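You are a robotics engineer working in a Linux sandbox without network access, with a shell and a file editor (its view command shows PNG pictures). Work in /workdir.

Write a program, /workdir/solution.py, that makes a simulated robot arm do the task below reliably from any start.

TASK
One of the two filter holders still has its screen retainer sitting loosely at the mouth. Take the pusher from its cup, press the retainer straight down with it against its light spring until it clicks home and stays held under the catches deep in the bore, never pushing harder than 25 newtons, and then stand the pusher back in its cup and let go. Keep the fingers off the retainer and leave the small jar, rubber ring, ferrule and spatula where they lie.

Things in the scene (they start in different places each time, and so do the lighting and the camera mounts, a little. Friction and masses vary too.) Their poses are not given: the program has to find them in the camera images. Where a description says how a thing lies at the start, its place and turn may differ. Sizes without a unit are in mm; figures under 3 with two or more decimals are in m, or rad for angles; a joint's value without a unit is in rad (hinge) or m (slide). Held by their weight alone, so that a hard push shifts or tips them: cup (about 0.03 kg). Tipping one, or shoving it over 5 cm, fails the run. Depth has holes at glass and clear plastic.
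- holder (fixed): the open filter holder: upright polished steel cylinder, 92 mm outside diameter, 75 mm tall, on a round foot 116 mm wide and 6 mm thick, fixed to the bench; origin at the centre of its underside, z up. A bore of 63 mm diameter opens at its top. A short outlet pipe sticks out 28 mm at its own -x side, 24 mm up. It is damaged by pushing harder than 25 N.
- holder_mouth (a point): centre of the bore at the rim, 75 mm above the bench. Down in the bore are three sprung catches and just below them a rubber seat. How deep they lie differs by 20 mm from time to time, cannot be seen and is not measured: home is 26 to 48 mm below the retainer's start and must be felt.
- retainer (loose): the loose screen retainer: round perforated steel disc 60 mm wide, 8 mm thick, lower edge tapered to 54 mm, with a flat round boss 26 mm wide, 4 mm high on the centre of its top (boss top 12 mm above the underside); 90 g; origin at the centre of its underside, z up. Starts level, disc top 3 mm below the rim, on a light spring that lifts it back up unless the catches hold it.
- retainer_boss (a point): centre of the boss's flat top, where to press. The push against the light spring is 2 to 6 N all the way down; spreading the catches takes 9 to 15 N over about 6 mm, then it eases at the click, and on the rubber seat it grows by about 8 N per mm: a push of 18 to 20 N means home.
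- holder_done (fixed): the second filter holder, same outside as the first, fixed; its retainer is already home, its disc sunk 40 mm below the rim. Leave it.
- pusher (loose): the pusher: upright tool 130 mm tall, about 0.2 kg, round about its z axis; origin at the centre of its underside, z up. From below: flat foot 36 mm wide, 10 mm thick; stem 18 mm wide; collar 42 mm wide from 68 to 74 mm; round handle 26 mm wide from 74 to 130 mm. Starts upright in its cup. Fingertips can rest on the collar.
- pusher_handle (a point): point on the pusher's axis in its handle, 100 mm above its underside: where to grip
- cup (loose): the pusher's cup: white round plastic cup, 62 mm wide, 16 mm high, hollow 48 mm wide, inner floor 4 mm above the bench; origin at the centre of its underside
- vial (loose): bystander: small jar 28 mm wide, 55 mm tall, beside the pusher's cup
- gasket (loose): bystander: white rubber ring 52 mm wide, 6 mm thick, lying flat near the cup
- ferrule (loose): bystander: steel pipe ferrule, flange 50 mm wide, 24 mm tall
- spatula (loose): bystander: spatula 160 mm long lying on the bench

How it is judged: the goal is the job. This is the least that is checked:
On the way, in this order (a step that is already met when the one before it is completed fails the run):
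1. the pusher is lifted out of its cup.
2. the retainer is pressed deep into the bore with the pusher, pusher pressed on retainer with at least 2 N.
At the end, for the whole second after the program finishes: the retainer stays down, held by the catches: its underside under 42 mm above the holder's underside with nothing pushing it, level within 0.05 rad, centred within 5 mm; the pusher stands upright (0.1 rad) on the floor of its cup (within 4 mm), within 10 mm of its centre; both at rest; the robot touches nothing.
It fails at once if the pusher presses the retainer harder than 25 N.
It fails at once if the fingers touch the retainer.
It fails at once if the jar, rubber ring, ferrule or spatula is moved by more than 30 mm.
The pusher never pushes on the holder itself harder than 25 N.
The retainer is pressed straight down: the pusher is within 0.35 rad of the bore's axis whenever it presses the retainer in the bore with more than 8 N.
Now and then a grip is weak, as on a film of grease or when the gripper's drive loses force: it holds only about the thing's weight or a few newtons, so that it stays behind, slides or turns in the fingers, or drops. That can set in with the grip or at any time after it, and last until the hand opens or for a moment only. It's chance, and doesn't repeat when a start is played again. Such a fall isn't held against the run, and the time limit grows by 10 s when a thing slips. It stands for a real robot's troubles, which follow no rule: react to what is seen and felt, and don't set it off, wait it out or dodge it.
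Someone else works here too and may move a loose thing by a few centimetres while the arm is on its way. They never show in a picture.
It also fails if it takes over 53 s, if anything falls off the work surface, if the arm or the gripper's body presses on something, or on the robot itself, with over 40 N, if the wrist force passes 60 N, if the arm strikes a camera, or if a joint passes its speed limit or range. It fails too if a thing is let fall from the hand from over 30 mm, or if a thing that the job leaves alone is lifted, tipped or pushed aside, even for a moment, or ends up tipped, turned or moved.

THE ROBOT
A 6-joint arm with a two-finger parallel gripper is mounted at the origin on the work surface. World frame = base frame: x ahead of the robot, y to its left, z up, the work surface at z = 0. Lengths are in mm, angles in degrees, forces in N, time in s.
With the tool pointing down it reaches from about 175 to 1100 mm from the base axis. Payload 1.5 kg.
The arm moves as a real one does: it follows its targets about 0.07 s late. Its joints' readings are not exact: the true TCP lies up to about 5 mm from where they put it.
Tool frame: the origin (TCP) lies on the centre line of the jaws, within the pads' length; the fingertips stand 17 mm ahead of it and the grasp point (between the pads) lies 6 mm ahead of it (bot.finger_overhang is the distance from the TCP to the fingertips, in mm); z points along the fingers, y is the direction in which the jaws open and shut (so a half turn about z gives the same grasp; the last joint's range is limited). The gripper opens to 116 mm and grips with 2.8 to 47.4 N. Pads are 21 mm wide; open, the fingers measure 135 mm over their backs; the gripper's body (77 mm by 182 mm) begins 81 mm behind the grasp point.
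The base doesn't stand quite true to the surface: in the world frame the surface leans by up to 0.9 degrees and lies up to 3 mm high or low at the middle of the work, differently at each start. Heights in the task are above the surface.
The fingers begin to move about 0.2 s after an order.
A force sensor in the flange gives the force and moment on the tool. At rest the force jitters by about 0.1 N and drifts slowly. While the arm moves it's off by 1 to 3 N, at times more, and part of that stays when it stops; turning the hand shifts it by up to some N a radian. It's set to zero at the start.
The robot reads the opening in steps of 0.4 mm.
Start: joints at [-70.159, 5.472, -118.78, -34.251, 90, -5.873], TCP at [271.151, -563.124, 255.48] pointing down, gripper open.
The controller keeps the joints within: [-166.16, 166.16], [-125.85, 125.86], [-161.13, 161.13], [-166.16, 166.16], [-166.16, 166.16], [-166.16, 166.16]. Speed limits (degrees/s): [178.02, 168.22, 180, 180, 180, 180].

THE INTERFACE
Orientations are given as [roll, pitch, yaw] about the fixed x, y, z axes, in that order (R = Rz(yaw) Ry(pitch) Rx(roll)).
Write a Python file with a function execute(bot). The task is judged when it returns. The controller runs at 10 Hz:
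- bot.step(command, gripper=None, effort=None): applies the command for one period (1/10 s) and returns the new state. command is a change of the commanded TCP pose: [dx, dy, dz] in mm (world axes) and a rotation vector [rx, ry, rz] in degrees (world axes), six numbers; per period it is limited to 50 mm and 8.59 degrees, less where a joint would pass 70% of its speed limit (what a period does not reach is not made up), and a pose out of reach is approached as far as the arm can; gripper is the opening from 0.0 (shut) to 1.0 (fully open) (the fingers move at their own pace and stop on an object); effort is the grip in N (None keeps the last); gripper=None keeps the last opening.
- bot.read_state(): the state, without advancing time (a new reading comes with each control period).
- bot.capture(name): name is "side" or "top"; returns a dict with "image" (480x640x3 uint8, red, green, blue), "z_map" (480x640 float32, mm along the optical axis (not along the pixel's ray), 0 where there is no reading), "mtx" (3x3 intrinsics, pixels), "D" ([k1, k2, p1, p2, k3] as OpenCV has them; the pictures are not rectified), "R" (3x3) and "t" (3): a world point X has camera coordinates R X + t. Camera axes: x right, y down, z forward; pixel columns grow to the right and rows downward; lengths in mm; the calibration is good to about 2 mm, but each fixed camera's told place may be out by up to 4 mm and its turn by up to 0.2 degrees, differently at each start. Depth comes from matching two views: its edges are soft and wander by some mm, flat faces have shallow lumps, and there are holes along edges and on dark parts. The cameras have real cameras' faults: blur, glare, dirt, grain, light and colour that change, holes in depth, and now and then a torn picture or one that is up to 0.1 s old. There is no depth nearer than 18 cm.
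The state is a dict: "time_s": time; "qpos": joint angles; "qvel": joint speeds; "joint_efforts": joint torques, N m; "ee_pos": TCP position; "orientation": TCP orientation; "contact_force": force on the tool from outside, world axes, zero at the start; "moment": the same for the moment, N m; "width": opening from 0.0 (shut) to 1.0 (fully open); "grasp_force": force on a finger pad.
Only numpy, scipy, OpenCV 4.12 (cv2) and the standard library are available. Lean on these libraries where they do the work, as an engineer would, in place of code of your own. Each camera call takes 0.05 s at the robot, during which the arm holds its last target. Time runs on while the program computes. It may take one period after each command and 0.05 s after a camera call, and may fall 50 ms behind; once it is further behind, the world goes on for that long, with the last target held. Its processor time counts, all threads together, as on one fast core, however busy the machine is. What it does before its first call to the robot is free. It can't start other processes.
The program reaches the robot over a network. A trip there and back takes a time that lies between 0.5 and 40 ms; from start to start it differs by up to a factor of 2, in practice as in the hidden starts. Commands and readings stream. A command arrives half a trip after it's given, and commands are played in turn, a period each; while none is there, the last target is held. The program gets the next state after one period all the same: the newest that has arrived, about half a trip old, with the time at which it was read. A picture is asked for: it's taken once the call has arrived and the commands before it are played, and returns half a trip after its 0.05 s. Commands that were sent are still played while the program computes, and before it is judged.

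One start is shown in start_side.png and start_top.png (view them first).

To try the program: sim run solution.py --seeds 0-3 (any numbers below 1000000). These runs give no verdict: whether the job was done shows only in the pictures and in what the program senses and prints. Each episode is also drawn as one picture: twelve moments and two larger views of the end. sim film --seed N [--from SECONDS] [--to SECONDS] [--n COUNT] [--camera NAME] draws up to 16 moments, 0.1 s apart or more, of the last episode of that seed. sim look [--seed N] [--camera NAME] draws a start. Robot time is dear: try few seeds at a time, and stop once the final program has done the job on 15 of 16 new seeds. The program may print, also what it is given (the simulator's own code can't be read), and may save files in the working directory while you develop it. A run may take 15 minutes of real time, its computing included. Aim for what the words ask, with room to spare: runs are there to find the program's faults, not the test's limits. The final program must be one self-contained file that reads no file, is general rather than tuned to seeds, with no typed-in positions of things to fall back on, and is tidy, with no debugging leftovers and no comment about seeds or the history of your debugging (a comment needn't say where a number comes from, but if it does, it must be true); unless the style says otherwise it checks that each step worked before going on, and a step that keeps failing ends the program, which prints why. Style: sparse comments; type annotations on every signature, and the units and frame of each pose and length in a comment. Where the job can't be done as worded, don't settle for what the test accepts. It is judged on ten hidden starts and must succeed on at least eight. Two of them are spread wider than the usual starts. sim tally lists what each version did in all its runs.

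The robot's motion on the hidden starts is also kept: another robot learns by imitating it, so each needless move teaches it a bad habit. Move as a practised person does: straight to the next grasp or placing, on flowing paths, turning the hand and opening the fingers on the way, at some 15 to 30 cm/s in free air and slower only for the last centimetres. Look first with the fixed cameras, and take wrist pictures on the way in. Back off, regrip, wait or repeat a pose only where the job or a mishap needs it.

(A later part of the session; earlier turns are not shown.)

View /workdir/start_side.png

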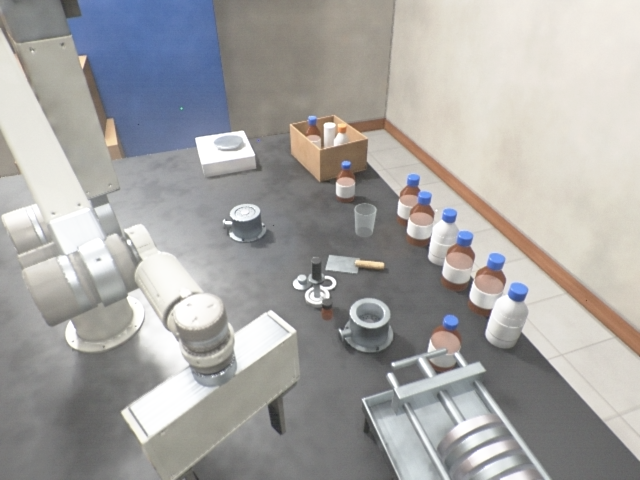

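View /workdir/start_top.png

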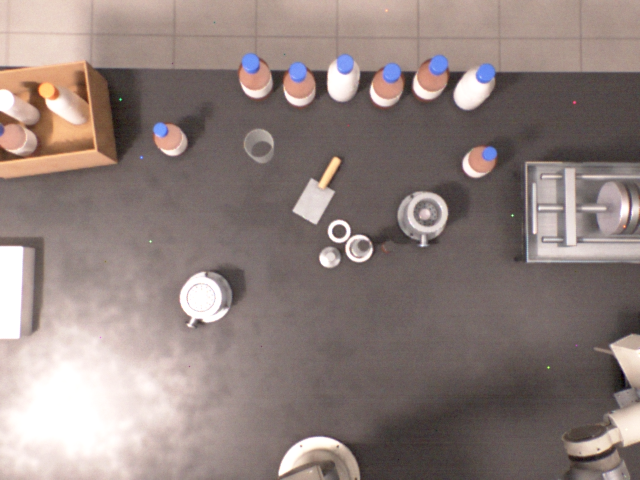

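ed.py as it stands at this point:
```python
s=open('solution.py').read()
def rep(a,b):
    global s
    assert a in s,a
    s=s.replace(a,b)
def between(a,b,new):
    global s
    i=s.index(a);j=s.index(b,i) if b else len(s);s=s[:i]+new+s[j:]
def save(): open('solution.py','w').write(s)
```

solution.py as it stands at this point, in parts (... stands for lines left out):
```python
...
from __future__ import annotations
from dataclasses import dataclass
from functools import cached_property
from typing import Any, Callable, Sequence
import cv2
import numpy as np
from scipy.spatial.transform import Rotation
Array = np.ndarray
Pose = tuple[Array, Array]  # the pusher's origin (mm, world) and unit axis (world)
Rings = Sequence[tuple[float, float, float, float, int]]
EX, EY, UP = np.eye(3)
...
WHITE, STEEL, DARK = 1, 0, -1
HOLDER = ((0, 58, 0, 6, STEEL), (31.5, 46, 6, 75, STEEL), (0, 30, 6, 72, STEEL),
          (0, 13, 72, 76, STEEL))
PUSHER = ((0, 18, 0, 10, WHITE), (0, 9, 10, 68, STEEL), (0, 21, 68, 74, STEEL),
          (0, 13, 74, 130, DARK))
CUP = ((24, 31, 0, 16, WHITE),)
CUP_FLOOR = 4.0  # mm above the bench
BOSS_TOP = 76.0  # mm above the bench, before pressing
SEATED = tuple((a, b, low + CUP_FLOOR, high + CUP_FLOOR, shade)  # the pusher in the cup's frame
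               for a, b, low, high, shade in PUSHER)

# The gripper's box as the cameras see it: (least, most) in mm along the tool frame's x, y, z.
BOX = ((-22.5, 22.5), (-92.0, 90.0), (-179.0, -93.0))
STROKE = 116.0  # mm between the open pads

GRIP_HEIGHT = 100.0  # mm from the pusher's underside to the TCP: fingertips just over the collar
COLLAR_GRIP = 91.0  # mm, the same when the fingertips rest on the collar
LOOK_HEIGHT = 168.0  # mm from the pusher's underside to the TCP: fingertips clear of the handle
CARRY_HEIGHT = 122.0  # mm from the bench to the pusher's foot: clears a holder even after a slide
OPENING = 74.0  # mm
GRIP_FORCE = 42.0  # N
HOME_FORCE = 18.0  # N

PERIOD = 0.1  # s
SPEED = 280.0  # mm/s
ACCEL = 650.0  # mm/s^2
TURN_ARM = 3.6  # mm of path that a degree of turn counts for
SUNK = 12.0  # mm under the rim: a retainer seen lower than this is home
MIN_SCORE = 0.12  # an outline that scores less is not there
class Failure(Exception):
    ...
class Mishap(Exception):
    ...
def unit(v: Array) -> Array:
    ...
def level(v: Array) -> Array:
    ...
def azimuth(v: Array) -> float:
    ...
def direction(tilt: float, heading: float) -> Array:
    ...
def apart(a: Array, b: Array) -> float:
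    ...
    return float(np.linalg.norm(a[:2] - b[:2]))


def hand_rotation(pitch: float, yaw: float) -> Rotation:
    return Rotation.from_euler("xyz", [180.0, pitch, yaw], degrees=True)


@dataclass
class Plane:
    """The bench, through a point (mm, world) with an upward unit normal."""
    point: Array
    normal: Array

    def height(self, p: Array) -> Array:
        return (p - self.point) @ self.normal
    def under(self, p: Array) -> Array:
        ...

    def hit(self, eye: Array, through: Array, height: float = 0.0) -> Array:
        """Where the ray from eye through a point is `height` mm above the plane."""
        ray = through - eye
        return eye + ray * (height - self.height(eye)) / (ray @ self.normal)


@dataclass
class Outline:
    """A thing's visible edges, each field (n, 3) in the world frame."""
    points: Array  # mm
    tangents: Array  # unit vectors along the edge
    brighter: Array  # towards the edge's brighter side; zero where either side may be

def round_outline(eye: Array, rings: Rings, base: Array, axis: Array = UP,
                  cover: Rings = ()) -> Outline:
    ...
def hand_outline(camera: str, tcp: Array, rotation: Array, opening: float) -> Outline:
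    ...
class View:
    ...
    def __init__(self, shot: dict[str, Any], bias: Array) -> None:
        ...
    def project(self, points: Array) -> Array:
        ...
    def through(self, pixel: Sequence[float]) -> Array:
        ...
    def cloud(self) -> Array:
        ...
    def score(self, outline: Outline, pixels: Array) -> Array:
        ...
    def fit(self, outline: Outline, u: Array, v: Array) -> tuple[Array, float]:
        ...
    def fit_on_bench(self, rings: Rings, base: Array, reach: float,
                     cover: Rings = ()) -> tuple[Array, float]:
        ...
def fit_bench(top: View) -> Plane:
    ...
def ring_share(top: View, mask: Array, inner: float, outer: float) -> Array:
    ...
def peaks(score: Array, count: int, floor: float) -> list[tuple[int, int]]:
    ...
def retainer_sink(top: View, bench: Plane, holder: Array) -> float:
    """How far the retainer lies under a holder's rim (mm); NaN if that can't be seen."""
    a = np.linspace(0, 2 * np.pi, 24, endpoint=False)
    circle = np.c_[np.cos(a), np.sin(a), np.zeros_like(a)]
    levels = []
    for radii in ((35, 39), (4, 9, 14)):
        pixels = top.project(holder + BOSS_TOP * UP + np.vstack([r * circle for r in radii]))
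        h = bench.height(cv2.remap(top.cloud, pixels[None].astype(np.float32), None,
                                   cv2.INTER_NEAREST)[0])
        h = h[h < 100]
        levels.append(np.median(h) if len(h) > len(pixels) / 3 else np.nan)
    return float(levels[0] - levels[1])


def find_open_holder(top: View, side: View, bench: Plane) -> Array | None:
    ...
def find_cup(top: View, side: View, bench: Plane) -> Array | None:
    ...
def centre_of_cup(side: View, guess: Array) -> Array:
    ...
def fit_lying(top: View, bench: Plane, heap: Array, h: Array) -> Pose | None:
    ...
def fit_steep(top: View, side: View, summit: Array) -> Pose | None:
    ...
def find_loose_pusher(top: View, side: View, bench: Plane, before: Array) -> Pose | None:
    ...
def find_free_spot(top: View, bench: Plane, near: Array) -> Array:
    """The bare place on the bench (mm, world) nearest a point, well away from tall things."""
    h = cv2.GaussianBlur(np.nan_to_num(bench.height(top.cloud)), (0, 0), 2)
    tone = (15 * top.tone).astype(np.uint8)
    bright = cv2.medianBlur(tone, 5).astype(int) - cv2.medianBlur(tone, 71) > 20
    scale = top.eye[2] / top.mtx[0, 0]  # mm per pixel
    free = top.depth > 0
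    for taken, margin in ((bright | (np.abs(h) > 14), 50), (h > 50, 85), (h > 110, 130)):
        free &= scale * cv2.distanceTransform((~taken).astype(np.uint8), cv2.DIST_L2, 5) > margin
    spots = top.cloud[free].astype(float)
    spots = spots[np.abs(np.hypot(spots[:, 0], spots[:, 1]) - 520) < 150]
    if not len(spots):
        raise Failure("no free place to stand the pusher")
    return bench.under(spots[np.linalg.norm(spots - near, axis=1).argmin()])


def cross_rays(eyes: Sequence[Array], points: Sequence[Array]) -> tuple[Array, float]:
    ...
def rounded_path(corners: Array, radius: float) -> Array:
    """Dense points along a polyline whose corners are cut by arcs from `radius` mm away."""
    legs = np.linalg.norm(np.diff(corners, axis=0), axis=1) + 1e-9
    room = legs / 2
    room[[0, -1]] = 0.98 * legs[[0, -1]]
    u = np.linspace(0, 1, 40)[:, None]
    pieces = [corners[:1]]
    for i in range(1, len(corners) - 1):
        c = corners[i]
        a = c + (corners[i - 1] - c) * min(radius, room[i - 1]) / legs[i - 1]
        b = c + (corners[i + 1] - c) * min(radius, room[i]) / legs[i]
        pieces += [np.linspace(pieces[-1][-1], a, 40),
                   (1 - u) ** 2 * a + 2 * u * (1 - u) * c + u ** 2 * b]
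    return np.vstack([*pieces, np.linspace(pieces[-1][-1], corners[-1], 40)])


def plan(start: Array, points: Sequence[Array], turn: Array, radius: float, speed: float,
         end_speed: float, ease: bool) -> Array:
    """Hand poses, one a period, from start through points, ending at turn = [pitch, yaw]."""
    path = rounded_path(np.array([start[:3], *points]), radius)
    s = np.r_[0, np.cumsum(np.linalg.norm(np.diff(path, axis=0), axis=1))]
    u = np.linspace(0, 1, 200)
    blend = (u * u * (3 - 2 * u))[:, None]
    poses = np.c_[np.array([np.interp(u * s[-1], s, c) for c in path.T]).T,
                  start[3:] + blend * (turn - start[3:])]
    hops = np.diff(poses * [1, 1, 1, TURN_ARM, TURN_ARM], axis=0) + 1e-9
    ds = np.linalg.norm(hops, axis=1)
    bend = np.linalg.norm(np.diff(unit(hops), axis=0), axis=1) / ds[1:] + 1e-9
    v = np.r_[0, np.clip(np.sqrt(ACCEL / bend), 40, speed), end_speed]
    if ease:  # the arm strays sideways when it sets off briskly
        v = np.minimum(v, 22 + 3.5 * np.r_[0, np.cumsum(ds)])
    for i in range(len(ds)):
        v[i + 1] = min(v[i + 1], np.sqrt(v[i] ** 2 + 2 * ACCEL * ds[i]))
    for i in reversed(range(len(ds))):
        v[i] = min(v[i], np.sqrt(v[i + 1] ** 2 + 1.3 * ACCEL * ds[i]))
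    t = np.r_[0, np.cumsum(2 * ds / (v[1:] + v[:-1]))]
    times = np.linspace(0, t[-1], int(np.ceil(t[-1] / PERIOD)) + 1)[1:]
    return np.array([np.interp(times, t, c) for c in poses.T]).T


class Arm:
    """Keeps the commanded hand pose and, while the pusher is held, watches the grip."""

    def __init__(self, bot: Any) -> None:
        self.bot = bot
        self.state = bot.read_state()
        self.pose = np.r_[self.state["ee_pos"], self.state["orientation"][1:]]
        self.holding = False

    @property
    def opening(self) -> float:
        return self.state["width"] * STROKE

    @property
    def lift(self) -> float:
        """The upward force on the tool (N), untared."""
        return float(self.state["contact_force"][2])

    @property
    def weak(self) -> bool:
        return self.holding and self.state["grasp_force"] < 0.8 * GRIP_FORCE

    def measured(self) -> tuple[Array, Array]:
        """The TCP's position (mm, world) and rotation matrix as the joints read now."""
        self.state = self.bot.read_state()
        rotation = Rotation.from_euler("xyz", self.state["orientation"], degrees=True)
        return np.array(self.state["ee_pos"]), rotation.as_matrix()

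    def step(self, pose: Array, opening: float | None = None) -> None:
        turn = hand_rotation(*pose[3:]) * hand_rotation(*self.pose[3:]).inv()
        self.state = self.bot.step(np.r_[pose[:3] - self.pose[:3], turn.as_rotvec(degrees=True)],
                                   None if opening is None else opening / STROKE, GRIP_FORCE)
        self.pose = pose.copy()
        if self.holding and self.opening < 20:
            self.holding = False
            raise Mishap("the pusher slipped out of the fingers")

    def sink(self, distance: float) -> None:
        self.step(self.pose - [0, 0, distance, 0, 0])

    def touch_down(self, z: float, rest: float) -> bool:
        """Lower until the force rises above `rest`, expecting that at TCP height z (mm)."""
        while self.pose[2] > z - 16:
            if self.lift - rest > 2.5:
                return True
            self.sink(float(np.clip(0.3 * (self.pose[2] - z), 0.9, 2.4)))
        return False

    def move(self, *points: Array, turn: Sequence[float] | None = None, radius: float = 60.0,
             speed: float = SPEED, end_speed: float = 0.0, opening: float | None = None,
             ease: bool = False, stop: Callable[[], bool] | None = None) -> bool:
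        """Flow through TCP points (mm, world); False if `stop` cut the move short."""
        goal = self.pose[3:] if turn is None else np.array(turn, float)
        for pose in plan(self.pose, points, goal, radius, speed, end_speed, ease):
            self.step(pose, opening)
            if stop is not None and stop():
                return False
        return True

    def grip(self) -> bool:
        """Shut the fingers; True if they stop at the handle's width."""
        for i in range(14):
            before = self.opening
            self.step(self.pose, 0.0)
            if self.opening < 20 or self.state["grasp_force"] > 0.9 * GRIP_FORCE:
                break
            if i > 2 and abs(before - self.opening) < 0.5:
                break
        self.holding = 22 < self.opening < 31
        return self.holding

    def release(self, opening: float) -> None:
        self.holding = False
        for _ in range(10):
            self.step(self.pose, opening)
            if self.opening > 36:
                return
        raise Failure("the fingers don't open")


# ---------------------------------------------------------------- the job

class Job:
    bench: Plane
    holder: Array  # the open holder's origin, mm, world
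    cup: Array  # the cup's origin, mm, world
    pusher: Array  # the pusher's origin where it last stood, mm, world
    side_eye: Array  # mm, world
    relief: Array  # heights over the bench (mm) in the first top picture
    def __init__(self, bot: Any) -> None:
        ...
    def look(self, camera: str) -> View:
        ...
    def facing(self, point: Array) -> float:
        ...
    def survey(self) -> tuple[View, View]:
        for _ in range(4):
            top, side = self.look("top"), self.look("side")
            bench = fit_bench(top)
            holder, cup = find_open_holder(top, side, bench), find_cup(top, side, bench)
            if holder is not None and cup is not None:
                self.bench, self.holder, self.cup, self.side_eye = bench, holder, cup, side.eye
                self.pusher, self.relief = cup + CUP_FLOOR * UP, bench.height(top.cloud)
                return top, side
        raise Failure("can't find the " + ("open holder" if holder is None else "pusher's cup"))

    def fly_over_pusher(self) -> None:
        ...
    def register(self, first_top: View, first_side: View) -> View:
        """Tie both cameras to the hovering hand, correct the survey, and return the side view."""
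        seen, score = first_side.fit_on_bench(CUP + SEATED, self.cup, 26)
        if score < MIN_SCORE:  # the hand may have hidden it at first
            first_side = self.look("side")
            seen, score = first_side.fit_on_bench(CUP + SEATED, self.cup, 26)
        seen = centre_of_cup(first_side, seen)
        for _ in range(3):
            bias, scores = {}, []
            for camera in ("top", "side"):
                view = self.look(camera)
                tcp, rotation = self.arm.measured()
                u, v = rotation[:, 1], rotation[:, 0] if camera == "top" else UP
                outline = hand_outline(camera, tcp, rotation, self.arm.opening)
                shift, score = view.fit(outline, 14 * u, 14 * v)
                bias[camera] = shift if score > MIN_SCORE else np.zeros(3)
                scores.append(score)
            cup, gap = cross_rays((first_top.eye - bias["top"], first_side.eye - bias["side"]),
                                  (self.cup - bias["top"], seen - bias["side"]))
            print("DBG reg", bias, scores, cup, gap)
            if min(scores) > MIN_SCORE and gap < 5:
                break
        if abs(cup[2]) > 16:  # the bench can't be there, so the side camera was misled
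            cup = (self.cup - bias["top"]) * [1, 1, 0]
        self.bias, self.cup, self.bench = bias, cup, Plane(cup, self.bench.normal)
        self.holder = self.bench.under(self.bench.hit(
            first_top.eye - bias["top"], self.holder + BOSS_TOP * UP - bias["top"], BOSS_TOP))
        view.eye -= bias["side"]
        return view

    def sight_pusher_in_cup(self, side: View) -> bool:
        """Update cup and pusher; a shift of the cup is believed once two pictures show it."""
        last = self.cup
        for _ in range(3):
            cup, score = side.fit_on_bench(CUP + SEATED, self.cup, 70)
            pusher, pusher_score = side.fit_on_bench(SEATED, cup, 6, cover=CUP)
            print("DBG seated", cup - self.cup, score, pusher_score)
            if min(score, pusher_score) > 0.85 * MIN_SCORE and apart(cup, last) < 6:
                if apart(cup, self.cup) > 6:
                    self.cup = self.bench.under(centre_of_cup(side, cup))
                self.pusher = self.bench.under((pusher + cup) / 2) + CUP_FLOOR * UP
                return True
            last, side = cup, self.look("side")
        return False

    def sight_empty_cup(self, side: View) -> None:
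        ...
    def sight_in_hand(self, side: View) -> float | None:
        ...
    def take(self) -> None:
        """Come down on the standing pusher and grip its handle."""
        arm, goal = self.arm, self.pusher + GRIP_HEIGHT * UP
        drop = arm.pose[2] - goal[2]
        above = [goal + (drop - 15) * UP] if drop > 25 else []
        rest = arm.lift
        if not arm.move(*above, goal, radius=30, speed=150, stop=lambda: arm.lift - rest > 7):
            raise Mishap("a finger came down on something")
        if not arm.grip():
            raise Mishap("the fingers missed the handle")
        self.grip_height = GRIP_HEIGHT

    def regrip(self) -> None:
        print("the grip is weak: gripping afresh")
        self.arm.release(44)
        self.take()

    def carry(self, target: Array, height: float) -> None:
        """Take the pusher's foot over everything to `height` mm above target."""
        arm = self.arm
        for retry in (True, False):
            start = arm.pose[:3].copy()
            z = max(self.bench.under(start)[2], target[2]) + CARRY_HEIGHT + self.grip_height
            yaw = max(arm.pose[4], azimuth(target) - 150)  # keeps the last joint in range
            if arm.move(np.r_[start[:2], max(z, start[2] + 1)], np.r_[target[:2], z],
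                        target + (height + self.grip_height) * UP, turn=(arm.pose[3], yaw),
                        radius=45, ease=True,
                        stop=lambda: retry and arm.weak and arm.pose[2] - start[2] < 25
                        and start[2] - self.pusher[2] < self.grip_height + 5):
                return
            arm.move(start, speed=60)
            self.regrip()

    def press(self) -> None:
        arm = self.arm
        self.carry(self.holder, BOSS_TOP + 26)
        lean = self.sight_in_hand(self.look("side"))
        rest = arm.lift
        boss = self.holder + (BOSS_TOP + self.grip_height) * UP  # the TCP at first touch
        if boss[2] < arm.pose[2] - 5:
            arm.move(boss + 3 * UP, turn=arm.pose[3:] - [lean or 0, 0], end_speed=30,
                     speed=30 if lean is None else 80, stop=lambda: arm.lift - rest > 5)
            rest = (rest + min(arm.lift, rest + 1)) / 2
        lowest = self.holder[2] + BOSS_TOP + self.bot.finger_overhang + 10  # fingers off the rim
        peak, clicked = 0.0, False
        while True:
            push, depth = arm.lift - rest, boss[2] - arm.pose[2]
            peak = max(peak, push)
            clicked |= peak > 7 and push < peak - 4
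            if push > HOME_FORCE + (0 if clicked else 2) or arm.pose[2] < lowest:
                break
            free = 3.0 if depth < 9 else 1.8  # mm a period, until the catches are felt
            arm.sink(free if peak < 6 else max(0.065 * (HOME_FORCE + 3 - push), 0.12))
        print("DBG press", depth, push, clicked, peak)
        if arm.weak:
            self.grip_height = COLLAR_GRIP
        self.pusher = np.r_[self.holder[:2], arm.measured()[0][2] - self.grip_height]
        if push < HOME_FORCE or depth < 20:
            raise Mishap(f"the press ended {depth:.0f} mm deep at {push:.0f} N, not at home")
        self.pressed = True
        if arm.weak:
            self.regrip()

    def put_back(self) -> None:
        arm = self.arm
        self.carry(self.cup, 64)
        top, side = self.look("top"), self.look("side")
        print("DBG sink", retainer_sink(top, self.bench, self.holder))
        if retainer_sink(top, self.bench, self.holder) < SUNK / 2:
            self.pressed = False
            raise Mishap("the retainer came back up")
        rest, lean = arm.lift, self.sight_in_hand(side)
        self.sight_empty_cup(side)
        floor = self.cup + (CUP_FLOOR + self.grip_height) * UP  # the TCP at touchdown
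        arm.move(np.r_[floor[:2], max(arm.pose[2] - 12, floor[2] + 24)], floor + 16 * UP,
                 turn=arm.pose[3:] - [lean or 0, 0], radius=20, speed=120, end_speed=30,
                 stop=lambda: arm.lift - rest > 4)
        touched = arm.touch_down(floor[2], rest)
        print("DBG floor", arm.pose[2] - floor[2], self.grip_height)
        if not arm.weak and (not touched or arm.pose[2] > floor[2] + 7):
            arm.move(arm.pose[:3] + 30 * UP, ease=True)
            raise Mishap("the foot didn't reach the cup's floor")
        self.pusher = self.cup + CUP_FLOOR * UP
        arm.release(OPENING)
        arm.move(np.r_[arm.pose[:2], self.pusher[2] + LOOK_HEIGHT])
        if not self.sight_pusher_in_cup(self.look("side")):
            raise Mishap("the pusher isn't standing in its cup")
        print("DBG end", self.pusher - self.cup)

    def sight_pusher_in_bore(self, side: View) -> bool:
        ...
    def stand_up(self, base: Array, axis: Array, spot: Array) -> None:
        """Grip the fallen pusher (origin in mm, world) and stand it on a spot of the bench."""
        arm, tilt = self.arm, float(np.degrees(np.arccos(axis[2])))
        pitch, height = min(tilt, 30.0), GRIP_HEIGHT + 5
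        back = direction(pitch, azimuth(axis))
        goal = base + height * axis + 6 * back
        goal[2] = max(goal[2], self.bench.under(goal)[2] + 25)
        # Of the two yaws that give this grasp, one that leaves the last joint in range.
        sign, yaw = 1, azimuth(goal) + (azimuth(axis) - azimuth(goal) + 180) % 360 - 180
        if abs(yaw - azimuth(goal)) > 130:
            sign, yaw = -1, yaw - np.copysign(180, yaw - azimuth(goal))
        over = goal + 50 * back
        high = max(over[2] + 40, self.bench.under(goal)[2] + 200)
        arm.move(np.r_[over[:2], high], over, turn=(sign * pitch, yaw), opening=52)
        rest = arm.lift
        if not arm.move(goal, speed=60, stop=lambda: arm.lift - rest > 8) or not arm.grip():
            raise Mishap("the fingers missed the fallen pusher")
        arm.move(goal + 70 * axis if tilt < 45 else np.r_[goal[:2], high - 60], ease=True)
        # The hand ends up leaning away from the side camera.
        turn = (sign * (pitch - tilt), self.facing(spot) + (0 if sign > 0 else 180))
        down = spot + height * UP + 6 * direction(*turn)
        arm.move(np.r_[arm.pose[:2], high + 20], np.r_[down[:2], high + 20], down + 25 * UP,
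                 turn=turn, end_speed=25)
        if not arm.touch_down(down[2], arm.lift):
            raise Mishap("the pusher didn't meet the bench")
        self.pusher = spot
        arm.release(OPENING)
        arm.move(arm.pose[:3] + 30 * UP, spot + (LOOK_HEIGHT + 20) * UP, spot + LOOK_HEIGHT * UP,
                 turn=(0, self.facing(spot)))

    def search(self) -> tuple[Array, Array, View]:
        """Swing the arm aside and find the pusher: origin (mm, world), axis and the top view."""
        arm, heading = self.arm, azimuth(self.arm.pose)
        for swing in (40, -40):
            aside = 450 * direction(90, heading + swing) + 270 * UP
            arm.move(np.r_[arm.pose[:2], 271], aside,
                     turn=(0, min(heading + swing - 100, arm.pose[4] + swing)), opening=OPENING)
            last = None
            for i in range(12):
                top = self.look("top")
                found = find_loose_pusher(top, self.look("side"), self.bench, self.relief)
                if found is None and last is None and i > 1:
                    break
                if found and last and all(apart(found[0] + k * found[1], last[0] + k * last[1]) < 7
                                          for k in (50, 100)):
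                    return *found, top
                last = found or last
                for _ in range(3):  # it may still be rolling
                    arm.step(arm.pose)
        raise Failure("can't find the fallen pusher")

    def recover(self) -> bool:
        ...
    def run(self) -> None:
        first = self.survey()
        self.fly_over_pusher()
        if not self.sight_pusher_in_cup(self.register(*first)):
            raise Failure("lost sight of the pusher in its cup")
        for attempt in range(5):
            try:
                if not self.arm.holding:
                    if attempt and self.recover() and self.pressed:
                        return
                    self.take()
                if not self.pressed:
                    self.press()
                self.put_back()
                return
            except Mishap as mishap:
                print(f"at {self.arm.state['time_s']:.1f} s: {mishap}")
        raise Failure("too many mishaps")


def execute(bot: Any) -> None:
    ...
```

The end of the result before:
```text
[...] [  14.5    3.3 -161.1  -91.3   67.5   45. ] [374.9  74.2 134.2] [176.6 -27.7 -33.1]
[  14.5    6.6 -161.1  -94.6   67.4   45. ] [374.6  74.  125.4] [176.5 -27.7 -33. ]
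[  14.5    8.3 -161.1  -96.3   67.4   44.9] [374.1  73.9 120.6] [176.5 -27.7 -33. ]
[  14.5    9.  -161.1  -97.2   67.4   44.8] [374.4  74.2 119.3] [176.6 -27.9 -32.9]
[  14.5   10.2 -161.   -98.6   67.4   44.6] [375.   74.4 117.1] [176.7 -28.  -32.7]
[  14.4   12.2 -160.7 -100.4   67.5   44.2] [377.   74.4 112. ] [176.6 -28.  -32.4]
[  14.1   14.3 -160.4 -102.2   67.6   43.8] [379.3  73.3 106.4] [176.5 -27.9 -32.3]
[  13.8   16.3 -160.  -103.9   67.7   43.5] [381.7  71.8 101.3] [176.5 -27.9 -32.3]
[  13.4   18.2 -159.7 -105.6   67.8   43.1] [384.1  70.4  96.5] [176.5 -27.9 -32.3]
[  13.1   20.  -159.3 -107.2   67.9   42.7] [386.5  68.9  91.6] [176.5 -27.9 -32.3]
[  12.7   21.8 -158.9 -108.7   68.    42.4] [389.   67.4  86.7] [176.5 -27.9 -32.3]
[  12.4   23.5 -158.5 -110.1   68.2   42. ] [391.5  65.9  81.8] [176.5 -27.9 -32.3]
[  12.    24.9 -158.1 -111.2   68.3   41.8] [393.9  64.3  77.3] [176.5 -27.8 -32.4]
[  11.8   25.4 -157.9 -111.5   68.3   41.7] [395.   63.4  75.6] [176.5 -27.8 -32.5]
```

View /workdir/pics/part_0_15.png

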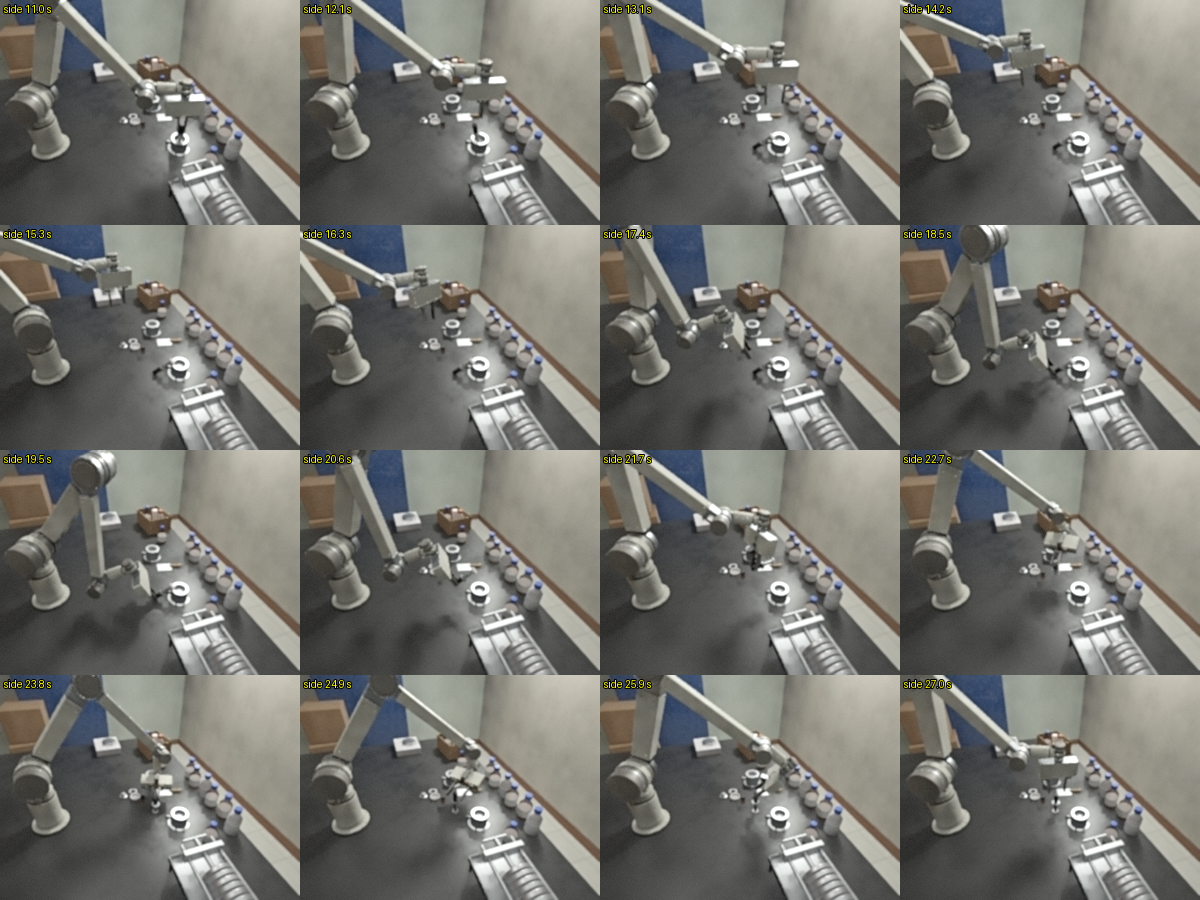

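```bash
cd /workdir; python3 - <<'E'
from ed import *
rep("STROKE = 116.0  # mm between the open pads\n",'''STROKE = 116.0  # mm between the open pads
HAND_LENGTH = 224.0  # mm from the TCP back to the fifth joint's axis
WRIST_LENGTH = 169.0  # mm from there along that axis to the fourth joint
''')
rep('''@dataclass
class Plane:''','''def wrist_radius(tcp: Array, back: Array) -> float:
    """How far out (mm) the fourth joint lies for a TCP (mm, world) and the hand's backward axis."""
    knuckle = tcp + HAND_LENGTH * back
    out = level(knuckle)
    return float((knuckle - WRIST_LENGTH * unit(np.cross(np.cross(UP, out), back))) @ out)


@dataclass
class Plane:''')
rep("    u = np.linspace(0, 1, 40)[:, None]","    u = np.linspace(0, 1, 600)[:, None]")
between("        pieces += [np.linspace(pieces","def plan(",'''        pieces.append((1 - u) ** 2 * a + 2 * u * (1 - u) * c + u ** 2 * b)
    return np.vstack([*pieces, corners[-1:]])


''')
rep('''        h = h[h < 100]
        levels.append(np.median(h) if len(h) > len(pixels) / 3 else np.nan)''','''        clear = np.mean(h > 100) < 0.05 and np.mean(h < 100) > 0.3
        levels.append(np.nanmedian(h) if clear else np.nan)''')
rep("np.abs(np.hypot(spots[:, 0], spots[:, 1]) - 520) < 150","np.abs(np.hypot(spots[:, 0], spots[:, 1]) - 490) < 90")
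rep('''    def grip(self)''','''    def approach(self, *points: Array, lean: float | None, speed: float) -> float:
        """Bring the held pusher down upright, stopping at a touch; returns the free-air `lift`."""
        rest = self.lift
        self.move(*points, turn=self.pose[3:] - [lean or 0, 0], radius=20, end_speed=25,
                  speed=25 if lean is None or self.weak else speed,
                  stop=lambda: self.lift - rest > 5)
        return rest + float(np.clip(self.lift - rest, -2, 2)) / 2

    def grip(self)''')
rep('''                self.pusher, self.relief = cup + CUP_FLOOR * UP, bench.height(top.cloud)
''','''                self.pusher, self.relief = cup + CUP_FLOOR * UP, bench.height(top.cloud)
                self.relief[np.linalg.norm((top.cloud - cup)[..., :2], axis=2) < 36] = 10
''')
rep("in the first top picture","in the first top picture, less the pusher")
rep("if min(score, pusher_score) > 0.85 * MIN_SCORE and","if min(score, pusher_score) > 0.65 * MIN_SCORE and")
rep('''        above = [goal + (drop - 15) * UP] if drop > 25 else []
        rest = arm.lift
        if not arm.move(*above, goal, radius=30, speed=150, stop=lambda: arm.lift - rest > 7):''','''        above = [goal + (drop - 10) * UP] if drop > 25 else []
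        opening = min(OPENING, 46 + 2 * apart(arm.pose, goal))
        rest = arm.lift
        if not arm.move(*above, goal, radius=30, speed=150, opening=opening,
                        stop=lambda: arm.lift - rest > 7):''')
rep("self.arm.release(44)","self.arm.release(46)")
rep('''            arm.move(start, speed=60)
''','''            arm.step(arm.pose)
            arm.touch_down(start[2], arm.lift)
''')
between("        rest = arm.lift\n        boss =","        lowest =",'''        boss = self.holder + (BOSS_TOP + self.grip_height) * UP  # the TCP at first touch
        if boss[2] < arm.pose[2] - 5:
            rest = arm.approach(boss + 3 * UP, lean=lean, speed=80)
        else:
            rest = arm.lift - 2  # the pusher has slid so far that it is on the spring already
''')
between("        rest, lean = arm.lift, self.sight_in_hand(side)","        touched =",'''        gripped_at = self.grip_height
        lean = self.sight_in_hand(side)
        self.sight_empty_cup(side)
        floor = self.cup + (CUP_FLOOR + self.grip_height) * UP  # the TCP at touchdown
        rest = arm.approach(np.r_[floor[:2], max(arm.pose[2] - 10, floor[2] + 24)],
                            floor + 16 * UP, lean=lean, speed=120)
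''')
rep("        if not arm.weak and (not touched or arm.pose[2] > floor[2] + 7):",
"        on_rim = arm.pose[2] > floor[2] + max(gripped_at - self.grip_height, 0) + 7\n        if not arm.weak and (on_rim or not touched):")
rep("        arm.release(OPENING)\n        arm.move(np.r_","        arm.release(56)\n        arm.move(np.r_")
rep('''        pitch, height = min(tilt, 30.0), GRIP_HEIGHT + 5
        back = direction(pitch, azimuth(axis))
        goal = base + height * axis + 6 * back
''','''        height = GRIP_HEIGHT + 5
        # The hand leans towards the handle's end, as far as the folded elbow allows.
        pitch = min(tilt, float(np.clip(tilt - 65, 30, 45)))
        while (wrist_radius(base + height * axis, back := direction(pitch, azimuth(axis))) < 178
               and pitch > tilt - 95):
            pitch -= 3
        goal = base + height * axis + 6 * back
''')
rep('''opening=52)
        rest = arm.lift
''','''opening=52)
        if np.linalg.norm(arm.measured()[0] - over) > 20:
            raise Failure("the fallen pusher is out of reach")
        rest = arm.lift
''')
rep('''        # The hand ends up leaning away from the side camera.
        turn = (sign * (pitch - tilt), self.facing(spot) + (0 if sign > 0 else 180))''','''        # The hand ends up leaning outwards and to the left, where the wrist has room.
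        turn = (sign * (pitch - tilt), azimuth(spot) + (-120 if sign > 0 else 60))''')
rep('''        if not self.sight_pusher_in_cup(self.register(*first)):
            raise Failure("lost sight of the pusher in its cup")
''','''        if not self.sight_pusher_in_cup(self.register(*first)):
            print("the side camera doesn't show the pusher: going by the first pictures")
''')
rep('''        self.holder = self.bench.under(self.bench.hit(''','''        self.pusher = cup + CUP_FLOOR * UP
        self.holder = self.bench.under(self.bench.hit(''')
save()
E
cat > t11.py <<'E'
from solution import *
import pickle,glob,io,contextlib
np.set_printoptions(precision=1,suppress=True,linewidth=200)
for f in sorted(glob.glob('data/r_*')):
    L=pickle.load(open(f,'rb'));C=L['cap']
    if not L['st']: continue
    class B:
        i=0;finger_overhang=17
        def read_state(s): return C[max(s.i-1,0)][2]
        def capture(s,n):
            while C[s.i][0]!=n: s.i+=1
            s.i+=1;return C[s.i-1][1]
    with contextlib.redirect_stdout(io.StringIO()):
        j=Job(B());side=j.register(*j.survey());c0=j.cup.copy();errs=[]
        H,sc=side.fit_on_bench(HOLDER,j.holder,16)
        for d in([45,0,0],[-30,35,0],[0,-50,0]):
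            j.cup=c0+d;j.look=lambda n:side;ok=j.sight_pusher_in_cup(side);errs.append(round(apart(j.pusher,c0),1) if ok else None)
    print(j.holder,H-j.holder,round(sc,2),errs)
p=plan(np.array([271,-563,255,0,-64.]),[np.array([560,0,222.]),np.array([560,0,172.])],np.array([0,-110.]),150,SPEED,0,False);print(np.linalg.norm(np.diff(p[:,:3],axis=0),axis=1))
p=plan(np.array([560,0,104,0,-110.]),[np.array([560,0,222.]),np.array([500,-250,222.]),np.array([500,-250,202.])],np.array([0,-110.]),45,SPEED,0,True);print(np.linalg.norm(np.diff(p[:,:3],axis=0),axis=1))
E
python3 t11.py
```

```text
[ 403.6 -290.1   -4.2] [-2.8 -0.8  0. ] 0.31 [2.7, 2.8, 2.8]
[ 518.2 -159.9    3.5] [-2.  -0.4  0. ] 0.33 [2.0, 1.8, 2.0]
[ 546.2 -215.9    3.3] [-2.  -1.6  0. ] 0.29 [2.6, 2.4, 2.4]
[ 424.9 -230.2   -4.3] [ 2.  -3.2  0. ] 0.34 [1.0, 0.8, 1.0]
[ 505.6 -175.6   -3.4] [-1.2  0.   0. ] 0.36 [2.1, 2.1, 2.1]
[ 525.9 -258.7    0.1] [ 0.4 -1.6  0. ] 0.33 [0.6, 0.8, 0.8]
Traceback (most recent call last):
  File "/workdir/t11.py", line 14, in <module>
    j=Job(B());side=j.register(*j.survey());c0=j.cup.copy();errs=[]
                    ~~~~~~~~~~^^^^^^^^^^^^^
  File "/workdir/solution.py", line 596, in register
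    view = self.look(camera)
  File "/workdir/solution.py", line 562, in look
    return View(self.bot.capture(camera), self.bias[camera])
                ~~~~~~~~~~~~~~~~^^^^^^^^
  File "/workdir/t11.py", line 11, in capture
    while C[s.i][0]!=n: s.i+=1
          ~^^^^^
IndexError: list index out of range
```

```bash
cd /workdir; sed -i "s/    if not L\['st'\]: continue/    if not L['st'] or len(C)<5: continue/" t11.py; python3 - <<'E'
s=open('/workdir/t11.py').read()
s=s.replace("            while C[s.i][0]!=n: s.i+=1\n","            s.i%=len(C)\n            while C[s.i][0]!=n: s.i=(s.i+1)%len(C)\n")
open('/workdir/t11.py','w').write(s)
E
python3 t11.py | tail -n +7;  cat solution.py wrap.txt > dev.py; sim run dev.py --seeds 9,11,17-22 | grep -v 'drawn\|DBG reg'
```

```text
[560.6 232.1  -3.8] [  3.6 -11.2   0. ] 0.03 [0.6, 0.4, 0.4]
[564.4 307.5  -2.9] [0.8 1.6 0. ] 0.16 [2.4, 2.4, 2.4]
[436.7 398.7   1.7] [-0.4  1.6  0. ] 0.29 [1.3, 1.1, 1.2]
[539.7 246.3  -1.4] [-2.8  0.   0. ] 0.32 [2.6, 2.6, 2.6]
[560.  231.9  -1.5] [ 0.8 -0.4  0. ] 0.05 [0.6, 0.8, 0.8]
[564.4 307.5  -2.9] [0.8 1.6 0. ] 0.16 [2.4, 2.4, 2.4]
[539.7 246.3  -1.4] [-2.8  0.   0. ] 0.31 [2.6, 2.6, 2.6]
[436.7 398.7   1.7] [-0.4  1.6  0. ] 0.29 [1.3, 1.1, 1.1]
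[574.  263.7  -2.5] [ 0.4 -0.8  0. ] 0.26 [1.0, 1.2, 1.2]
[ 652.1 -214.4   -7.4] [ 1.6 -0.4  0. ] 0.24 [1.7, 1.6, 1.6]
[453.5 184.9   0.1] [-0.4  1.6  0. ] 0.29 [1.1, 1.0, 1.0]
[ 9.6 16.  22.3 27.2 27.3 27.1 26.9 26.7 26.5 26.3 26.2 26.1 26.  26.  26.  26.1 26.2 26.3 26.5 26.7 26.9 27.2 26.4 22.7 18.6 14.4 10.3  5.8  2.6]
[ 2.6  4.2  5.8  8.2 11.6 16.2 21.3 19.1 15.3 14.2 17.2 23.2 27.2 27.3 27.3 27.3 26.  22.  18.  14.   9.9  5.9  2. ]
seed 9: ran (18.15 s, 0.55 s of it while the program computed)
  peaks (forces smoothed over 0.04 s; joint_speed as a share of its limit): {'wrist_N': 16.12, 'joint_speed': 0.3}
  printed:
    DBG seated [2. 0. 0.] 0.20224837791005892 0.1939818022035428
    DBG hand [0.0, 4.5] 0.15 upright 4.5 0.15
    DBG press 44.57173738218779 18.982424269957527 True 18.982424269957527
    DBG sink 36.69821198094671
    DBG hand [0.0, 3.0] 0.266 upright 3.0 0.266
    DBG cup [0.8 0.  0. ] 0.29737092734513326 [0.8 0.  0. ] 0.29737092734513326
    DBG floor 2.1952 100.0
    DBG seated [ 1.2 -0.4  0. ] 0.21045580078365414 0.19846631972858608
    DBG end [ 1.4 -0.4  4. ]
    done: the retainer is home and the pusher stands in its cup
    data/r_1799214388122889060.pkl
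seed 11: ran (17.71 s, 0.49 s of it while the program computed)
  peaks (forces smoothed over 0.04 s; joint_speed as a share of its limit): {'wrist_N': 15.84, 'joint_speed': 0.31}
  printed:
    DBG seated [ 0.8 -0.4  0. ] 0.1570649167442182 0.1870914130517455
    DBG hand [2.0, -1.5] 0.136 upright -1.5 0.132
    DBG press 37.818817255282795 18.04027664221288 True 18.04027664221288
    DBG sink 26.63518127805363
    DBG hand [4.0, -1.5] 0.116 upright -1.5 0.107
    DBG cup [ 0.8 -0.4  0. ] 0.07053932306495168 [ 0.8 -0.4  0. ] 0.07053932306495168
    DBG floor -1.404800000000023 100.0
    DBG seated [ 1.2 -0.4  0. ] 0.12431754924470775 0.14168759509052772
    DBG end [ 1.2 -0.2  4. ]
    done: the retainer is home and the pusher stands in its cup
    data/r_1799214386765288969.pkl
seed 17: ran (17.94 s, 0.47 s of it while the program computed)
  peaks (forces smoothed over 0.04 s; joint_speed as a share of its limit): {'wrist_N': 16.08, 'joint_speed': 0.3}
  printed:
    DBG seated [0.4 0.4 0. ] 0.3127842747533472 0.22711053950904753
    DBG hand [2.0, 0.0] 0.156 upright 0.0 0.149
    DBG press 33.50854398655002 18.211794404949714 True 18.211794404949714
    DBG sink 19.492039071038803
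    DBG hand [2.0, 3.0] 0.197 upright 0.0 0.193
    DBG cup [0.8 0.8 0. ] 0.4259248270648216 [0.8 0.8 0. ] 0.4259248270648216
    DBG floor -1.404800000000023 100.0
    DBG seated [ 0.8 -0.4  0. ] 0.30170569020416793 0.20841173259176007
    DBG end [1.2 0.4 4. ]
    done: the retainer is home and the pusher stands in its cup
    data/r_1799214388362131831.pkl
seed 18: ran (29.67 s, 1.55 s of it while the program computed)
  peaks (forces smoothed over 0.04 s; joint_speed as a share of its limit): {'wrist_N': 16.27, 'joint_speed': 0.29}
  printed:
    DBG seated [0.8 0.  0. ] 0.06337310208153155 0.13792088426773172
    DBG seated [0.8 0.  0. ] 0.06363513418527218 0.1379637537686417
    DBG seated [0.8 0.  0. ] 0.06357446286915461 0.13819055971320351
    the side camera doesn't show the pusher: going by the first pictures
    DBG hand [4.0, 1.5] 0.173 upright 0.0 0.16
    DBG press 47.61023651167076 18.296804412864574 True 18.296804412864574
    DBG sink 21.380765331001946
    DBG hand [-4.0, -7.5] 0.089 upright -7.5 0.085
    DBG cup [ 1.6 -0.8  0. ] 0.0021730368699483522 [11.6 14.8  0. ] 0.07490367682990182
    DBG floor -12.204800000000091 100.0
    DBG seated [-0.4 -0.8  0. ] 0.041321293682402026 0.1123071028017218
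    DBG seated [-0.4 -0.8  0. ] 0.04246392326876861 0.11428327099014261
    DBG seated [-0.4 -0.8  0. ] 0.044939395175097825 0.11729353915298696
    at 21.1 s: the pusher isn't standing in its cup
    DBG seated [-0.4 -0.8  0. ] 0.06531926330864794 0.15118341079036074
    DBG seated [-0.4 -0.8  0. ] 0.07598172881656683 0.16343687170446547
    DBG seated [-0.4 -0.8  0. ] 0.07600897671872661 0.16349963350321575
    DBG steep [655.6 115.8 130.2] (array([656.3, 115.5,  14.6]), array([0., 0., 1.])) 0.36047660980460894
    DBG loose 356 130.6595328823931 (array([656.3, 115.5,  14.6]), array([  0.,   0., 100.]))
    DBG steep [654.3 115.3 128. ] (array([655.8, 114.8,  15.2]), array([0., 0., 1.])) 0.36107849224940425
    DBG loose 326 128.936621357702 (array([655.8, 114.8,  15.2]), array([  0.,   0., 100.]))
    done: the retainer is home and the pusher stands in its cup
    data/r_1799214412665035484.pkl
seed 19: ran (17.08 s, 0.52 s of it while the program computed)
  peaks (forces smoothed over 0.04 s; joint_speed as a share of its limit): {'wrist_N': 16.91, 'joint_speed': 0.32}
  printed:
    DBG seated [-0.4 -0.4  0. ] 0.29177687077421904 0.31368522043494906
    DBG hand [2.0, 3.0] 0.158 upright 1.5 0.141
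    DBG press 36.550128566709475 18.04958345740493 True 18.04958345740493
    DBG sink 22.69176659274467
    DBG hand [2.0, 0.0] 0.242 upright 0.0 0.229
    DBG cup [ 0.4 -0.8  0. ] 0.2981496965292225 [ 0.4 -0.8  0. ] 0.2981496965292225
    DBG floor -1.404800000000023 100.0
    DBG seated [ 0.8 -0.8  0. ] 0.30019877826265123 0.32025949769746226
    DBG end [ 1.  -0.4  4. ]
    done: the retainer is home and the pusher stands in its cup
    data/r_1799214403585705260.pkl
seed 20: ran (17.42 s, 0.53 s of it while the program computed)
  peaks (forces smoothed over 0.04 s; joint_speed as a share of its limit): {'wrist_N': 16.99, 'joint_speed': 0.31}
  printed:
    DBG seated [0.8 0.  0. ] 0.20545994089203998 0.24237608095106128
    DBG hand [0.0, 0.0] 0.205 upright 0.0 0.205
    DBG press 44.19017080470729 18.443533135558965 True 18.443533135558965
    DBG sink 29.121357335254082
    DBG hand [0.0, 0.0] 0.194 upright 0.0 0.194
    DBG cup [0.8 0.4 0. ] 0.22351752091600804 [0.8 0.4 0. ] 0.22351752091600804
    DBG floor -1.404800000000023 100.0
    DBG seated [ 1.2 -0.4  0. ] 0.20781584711563594 0.250773414205486
    DBG end [ 1.2 -0.2  4. ]
    done: the retainer is home and the pusher stands in its cup
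    data/r_1799214405004793475.pkl
seed 21: ran (19.93 s, 0.47 s of it while the program computed)
  peaks (forces smoothed over 0.04 s; joint_speed as a share of its limit): {'wrist_N': 16.13, 'joint_speed': 0.3}
  printed:
    DBG seated [0.8 0.4 0. ] 0.26064613067604303 0.2867628603250484
    DBG hand [4.0, 3.0] 0.076 upright 3.0 0.072
    DBG press 35.86908919726062 18.378083722846135 True 18.378083722846135
    DBG sink 21.922744359934754
    DBG hand [2.0, 1.5] 0.131 upright 1.5 0.13
    DBG cup [0.  0.8 0. ] 0.266789671947609 [0.  0.8 0. ] 0.266789671947609
    DBG floor -1.404800000000023 100.0
    DBG seated [0.8 0.8 0. ] 0.26605424461915217 0.2928411039836352
    DBG end [1.  0.8 4. ]
    done: the retainer is home and the pusher stands in its cup
    data/r_1799214406873425331.pkl
seed 22: ran (19.02 s, 0.46 s of it while the program computed)
  peaks (forces smoothed over 0.04 s; joint_speed as a share of its limit): {'wrist_N': 15.96, 'joint_speed': 0.31}
  printed:
    DBG seated [-1.6  0.4  0. ] 0.2901863029772598 0.19104693421343244
    DBG hand [2.0, 1.5] 0.249 upright 1.5 0.234
    DBG press 49.41303674147528 18.213060828592393 True 18.213060828592393
    DBG sink 38.67212282374513
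    DBG hand [4.0, 3.0] 0.213 upright 1.5 0.195
    DBG cup [-2.4  0.4  0. ] 0.4716845417343599 [-2.4  0.4  0. ] 0.4716845417343599
    DBG floor -1.404800000000023 100.0
    DBG seated [-0.4  0.4  0. ] 0.28388510373591885 0.18178545251037848
    DBG end [-0.6  0.4  4. ]
    done: the retainer is home and the pusher stands in its cup
    data/r_1799214419037673052.pkl
8 run
```

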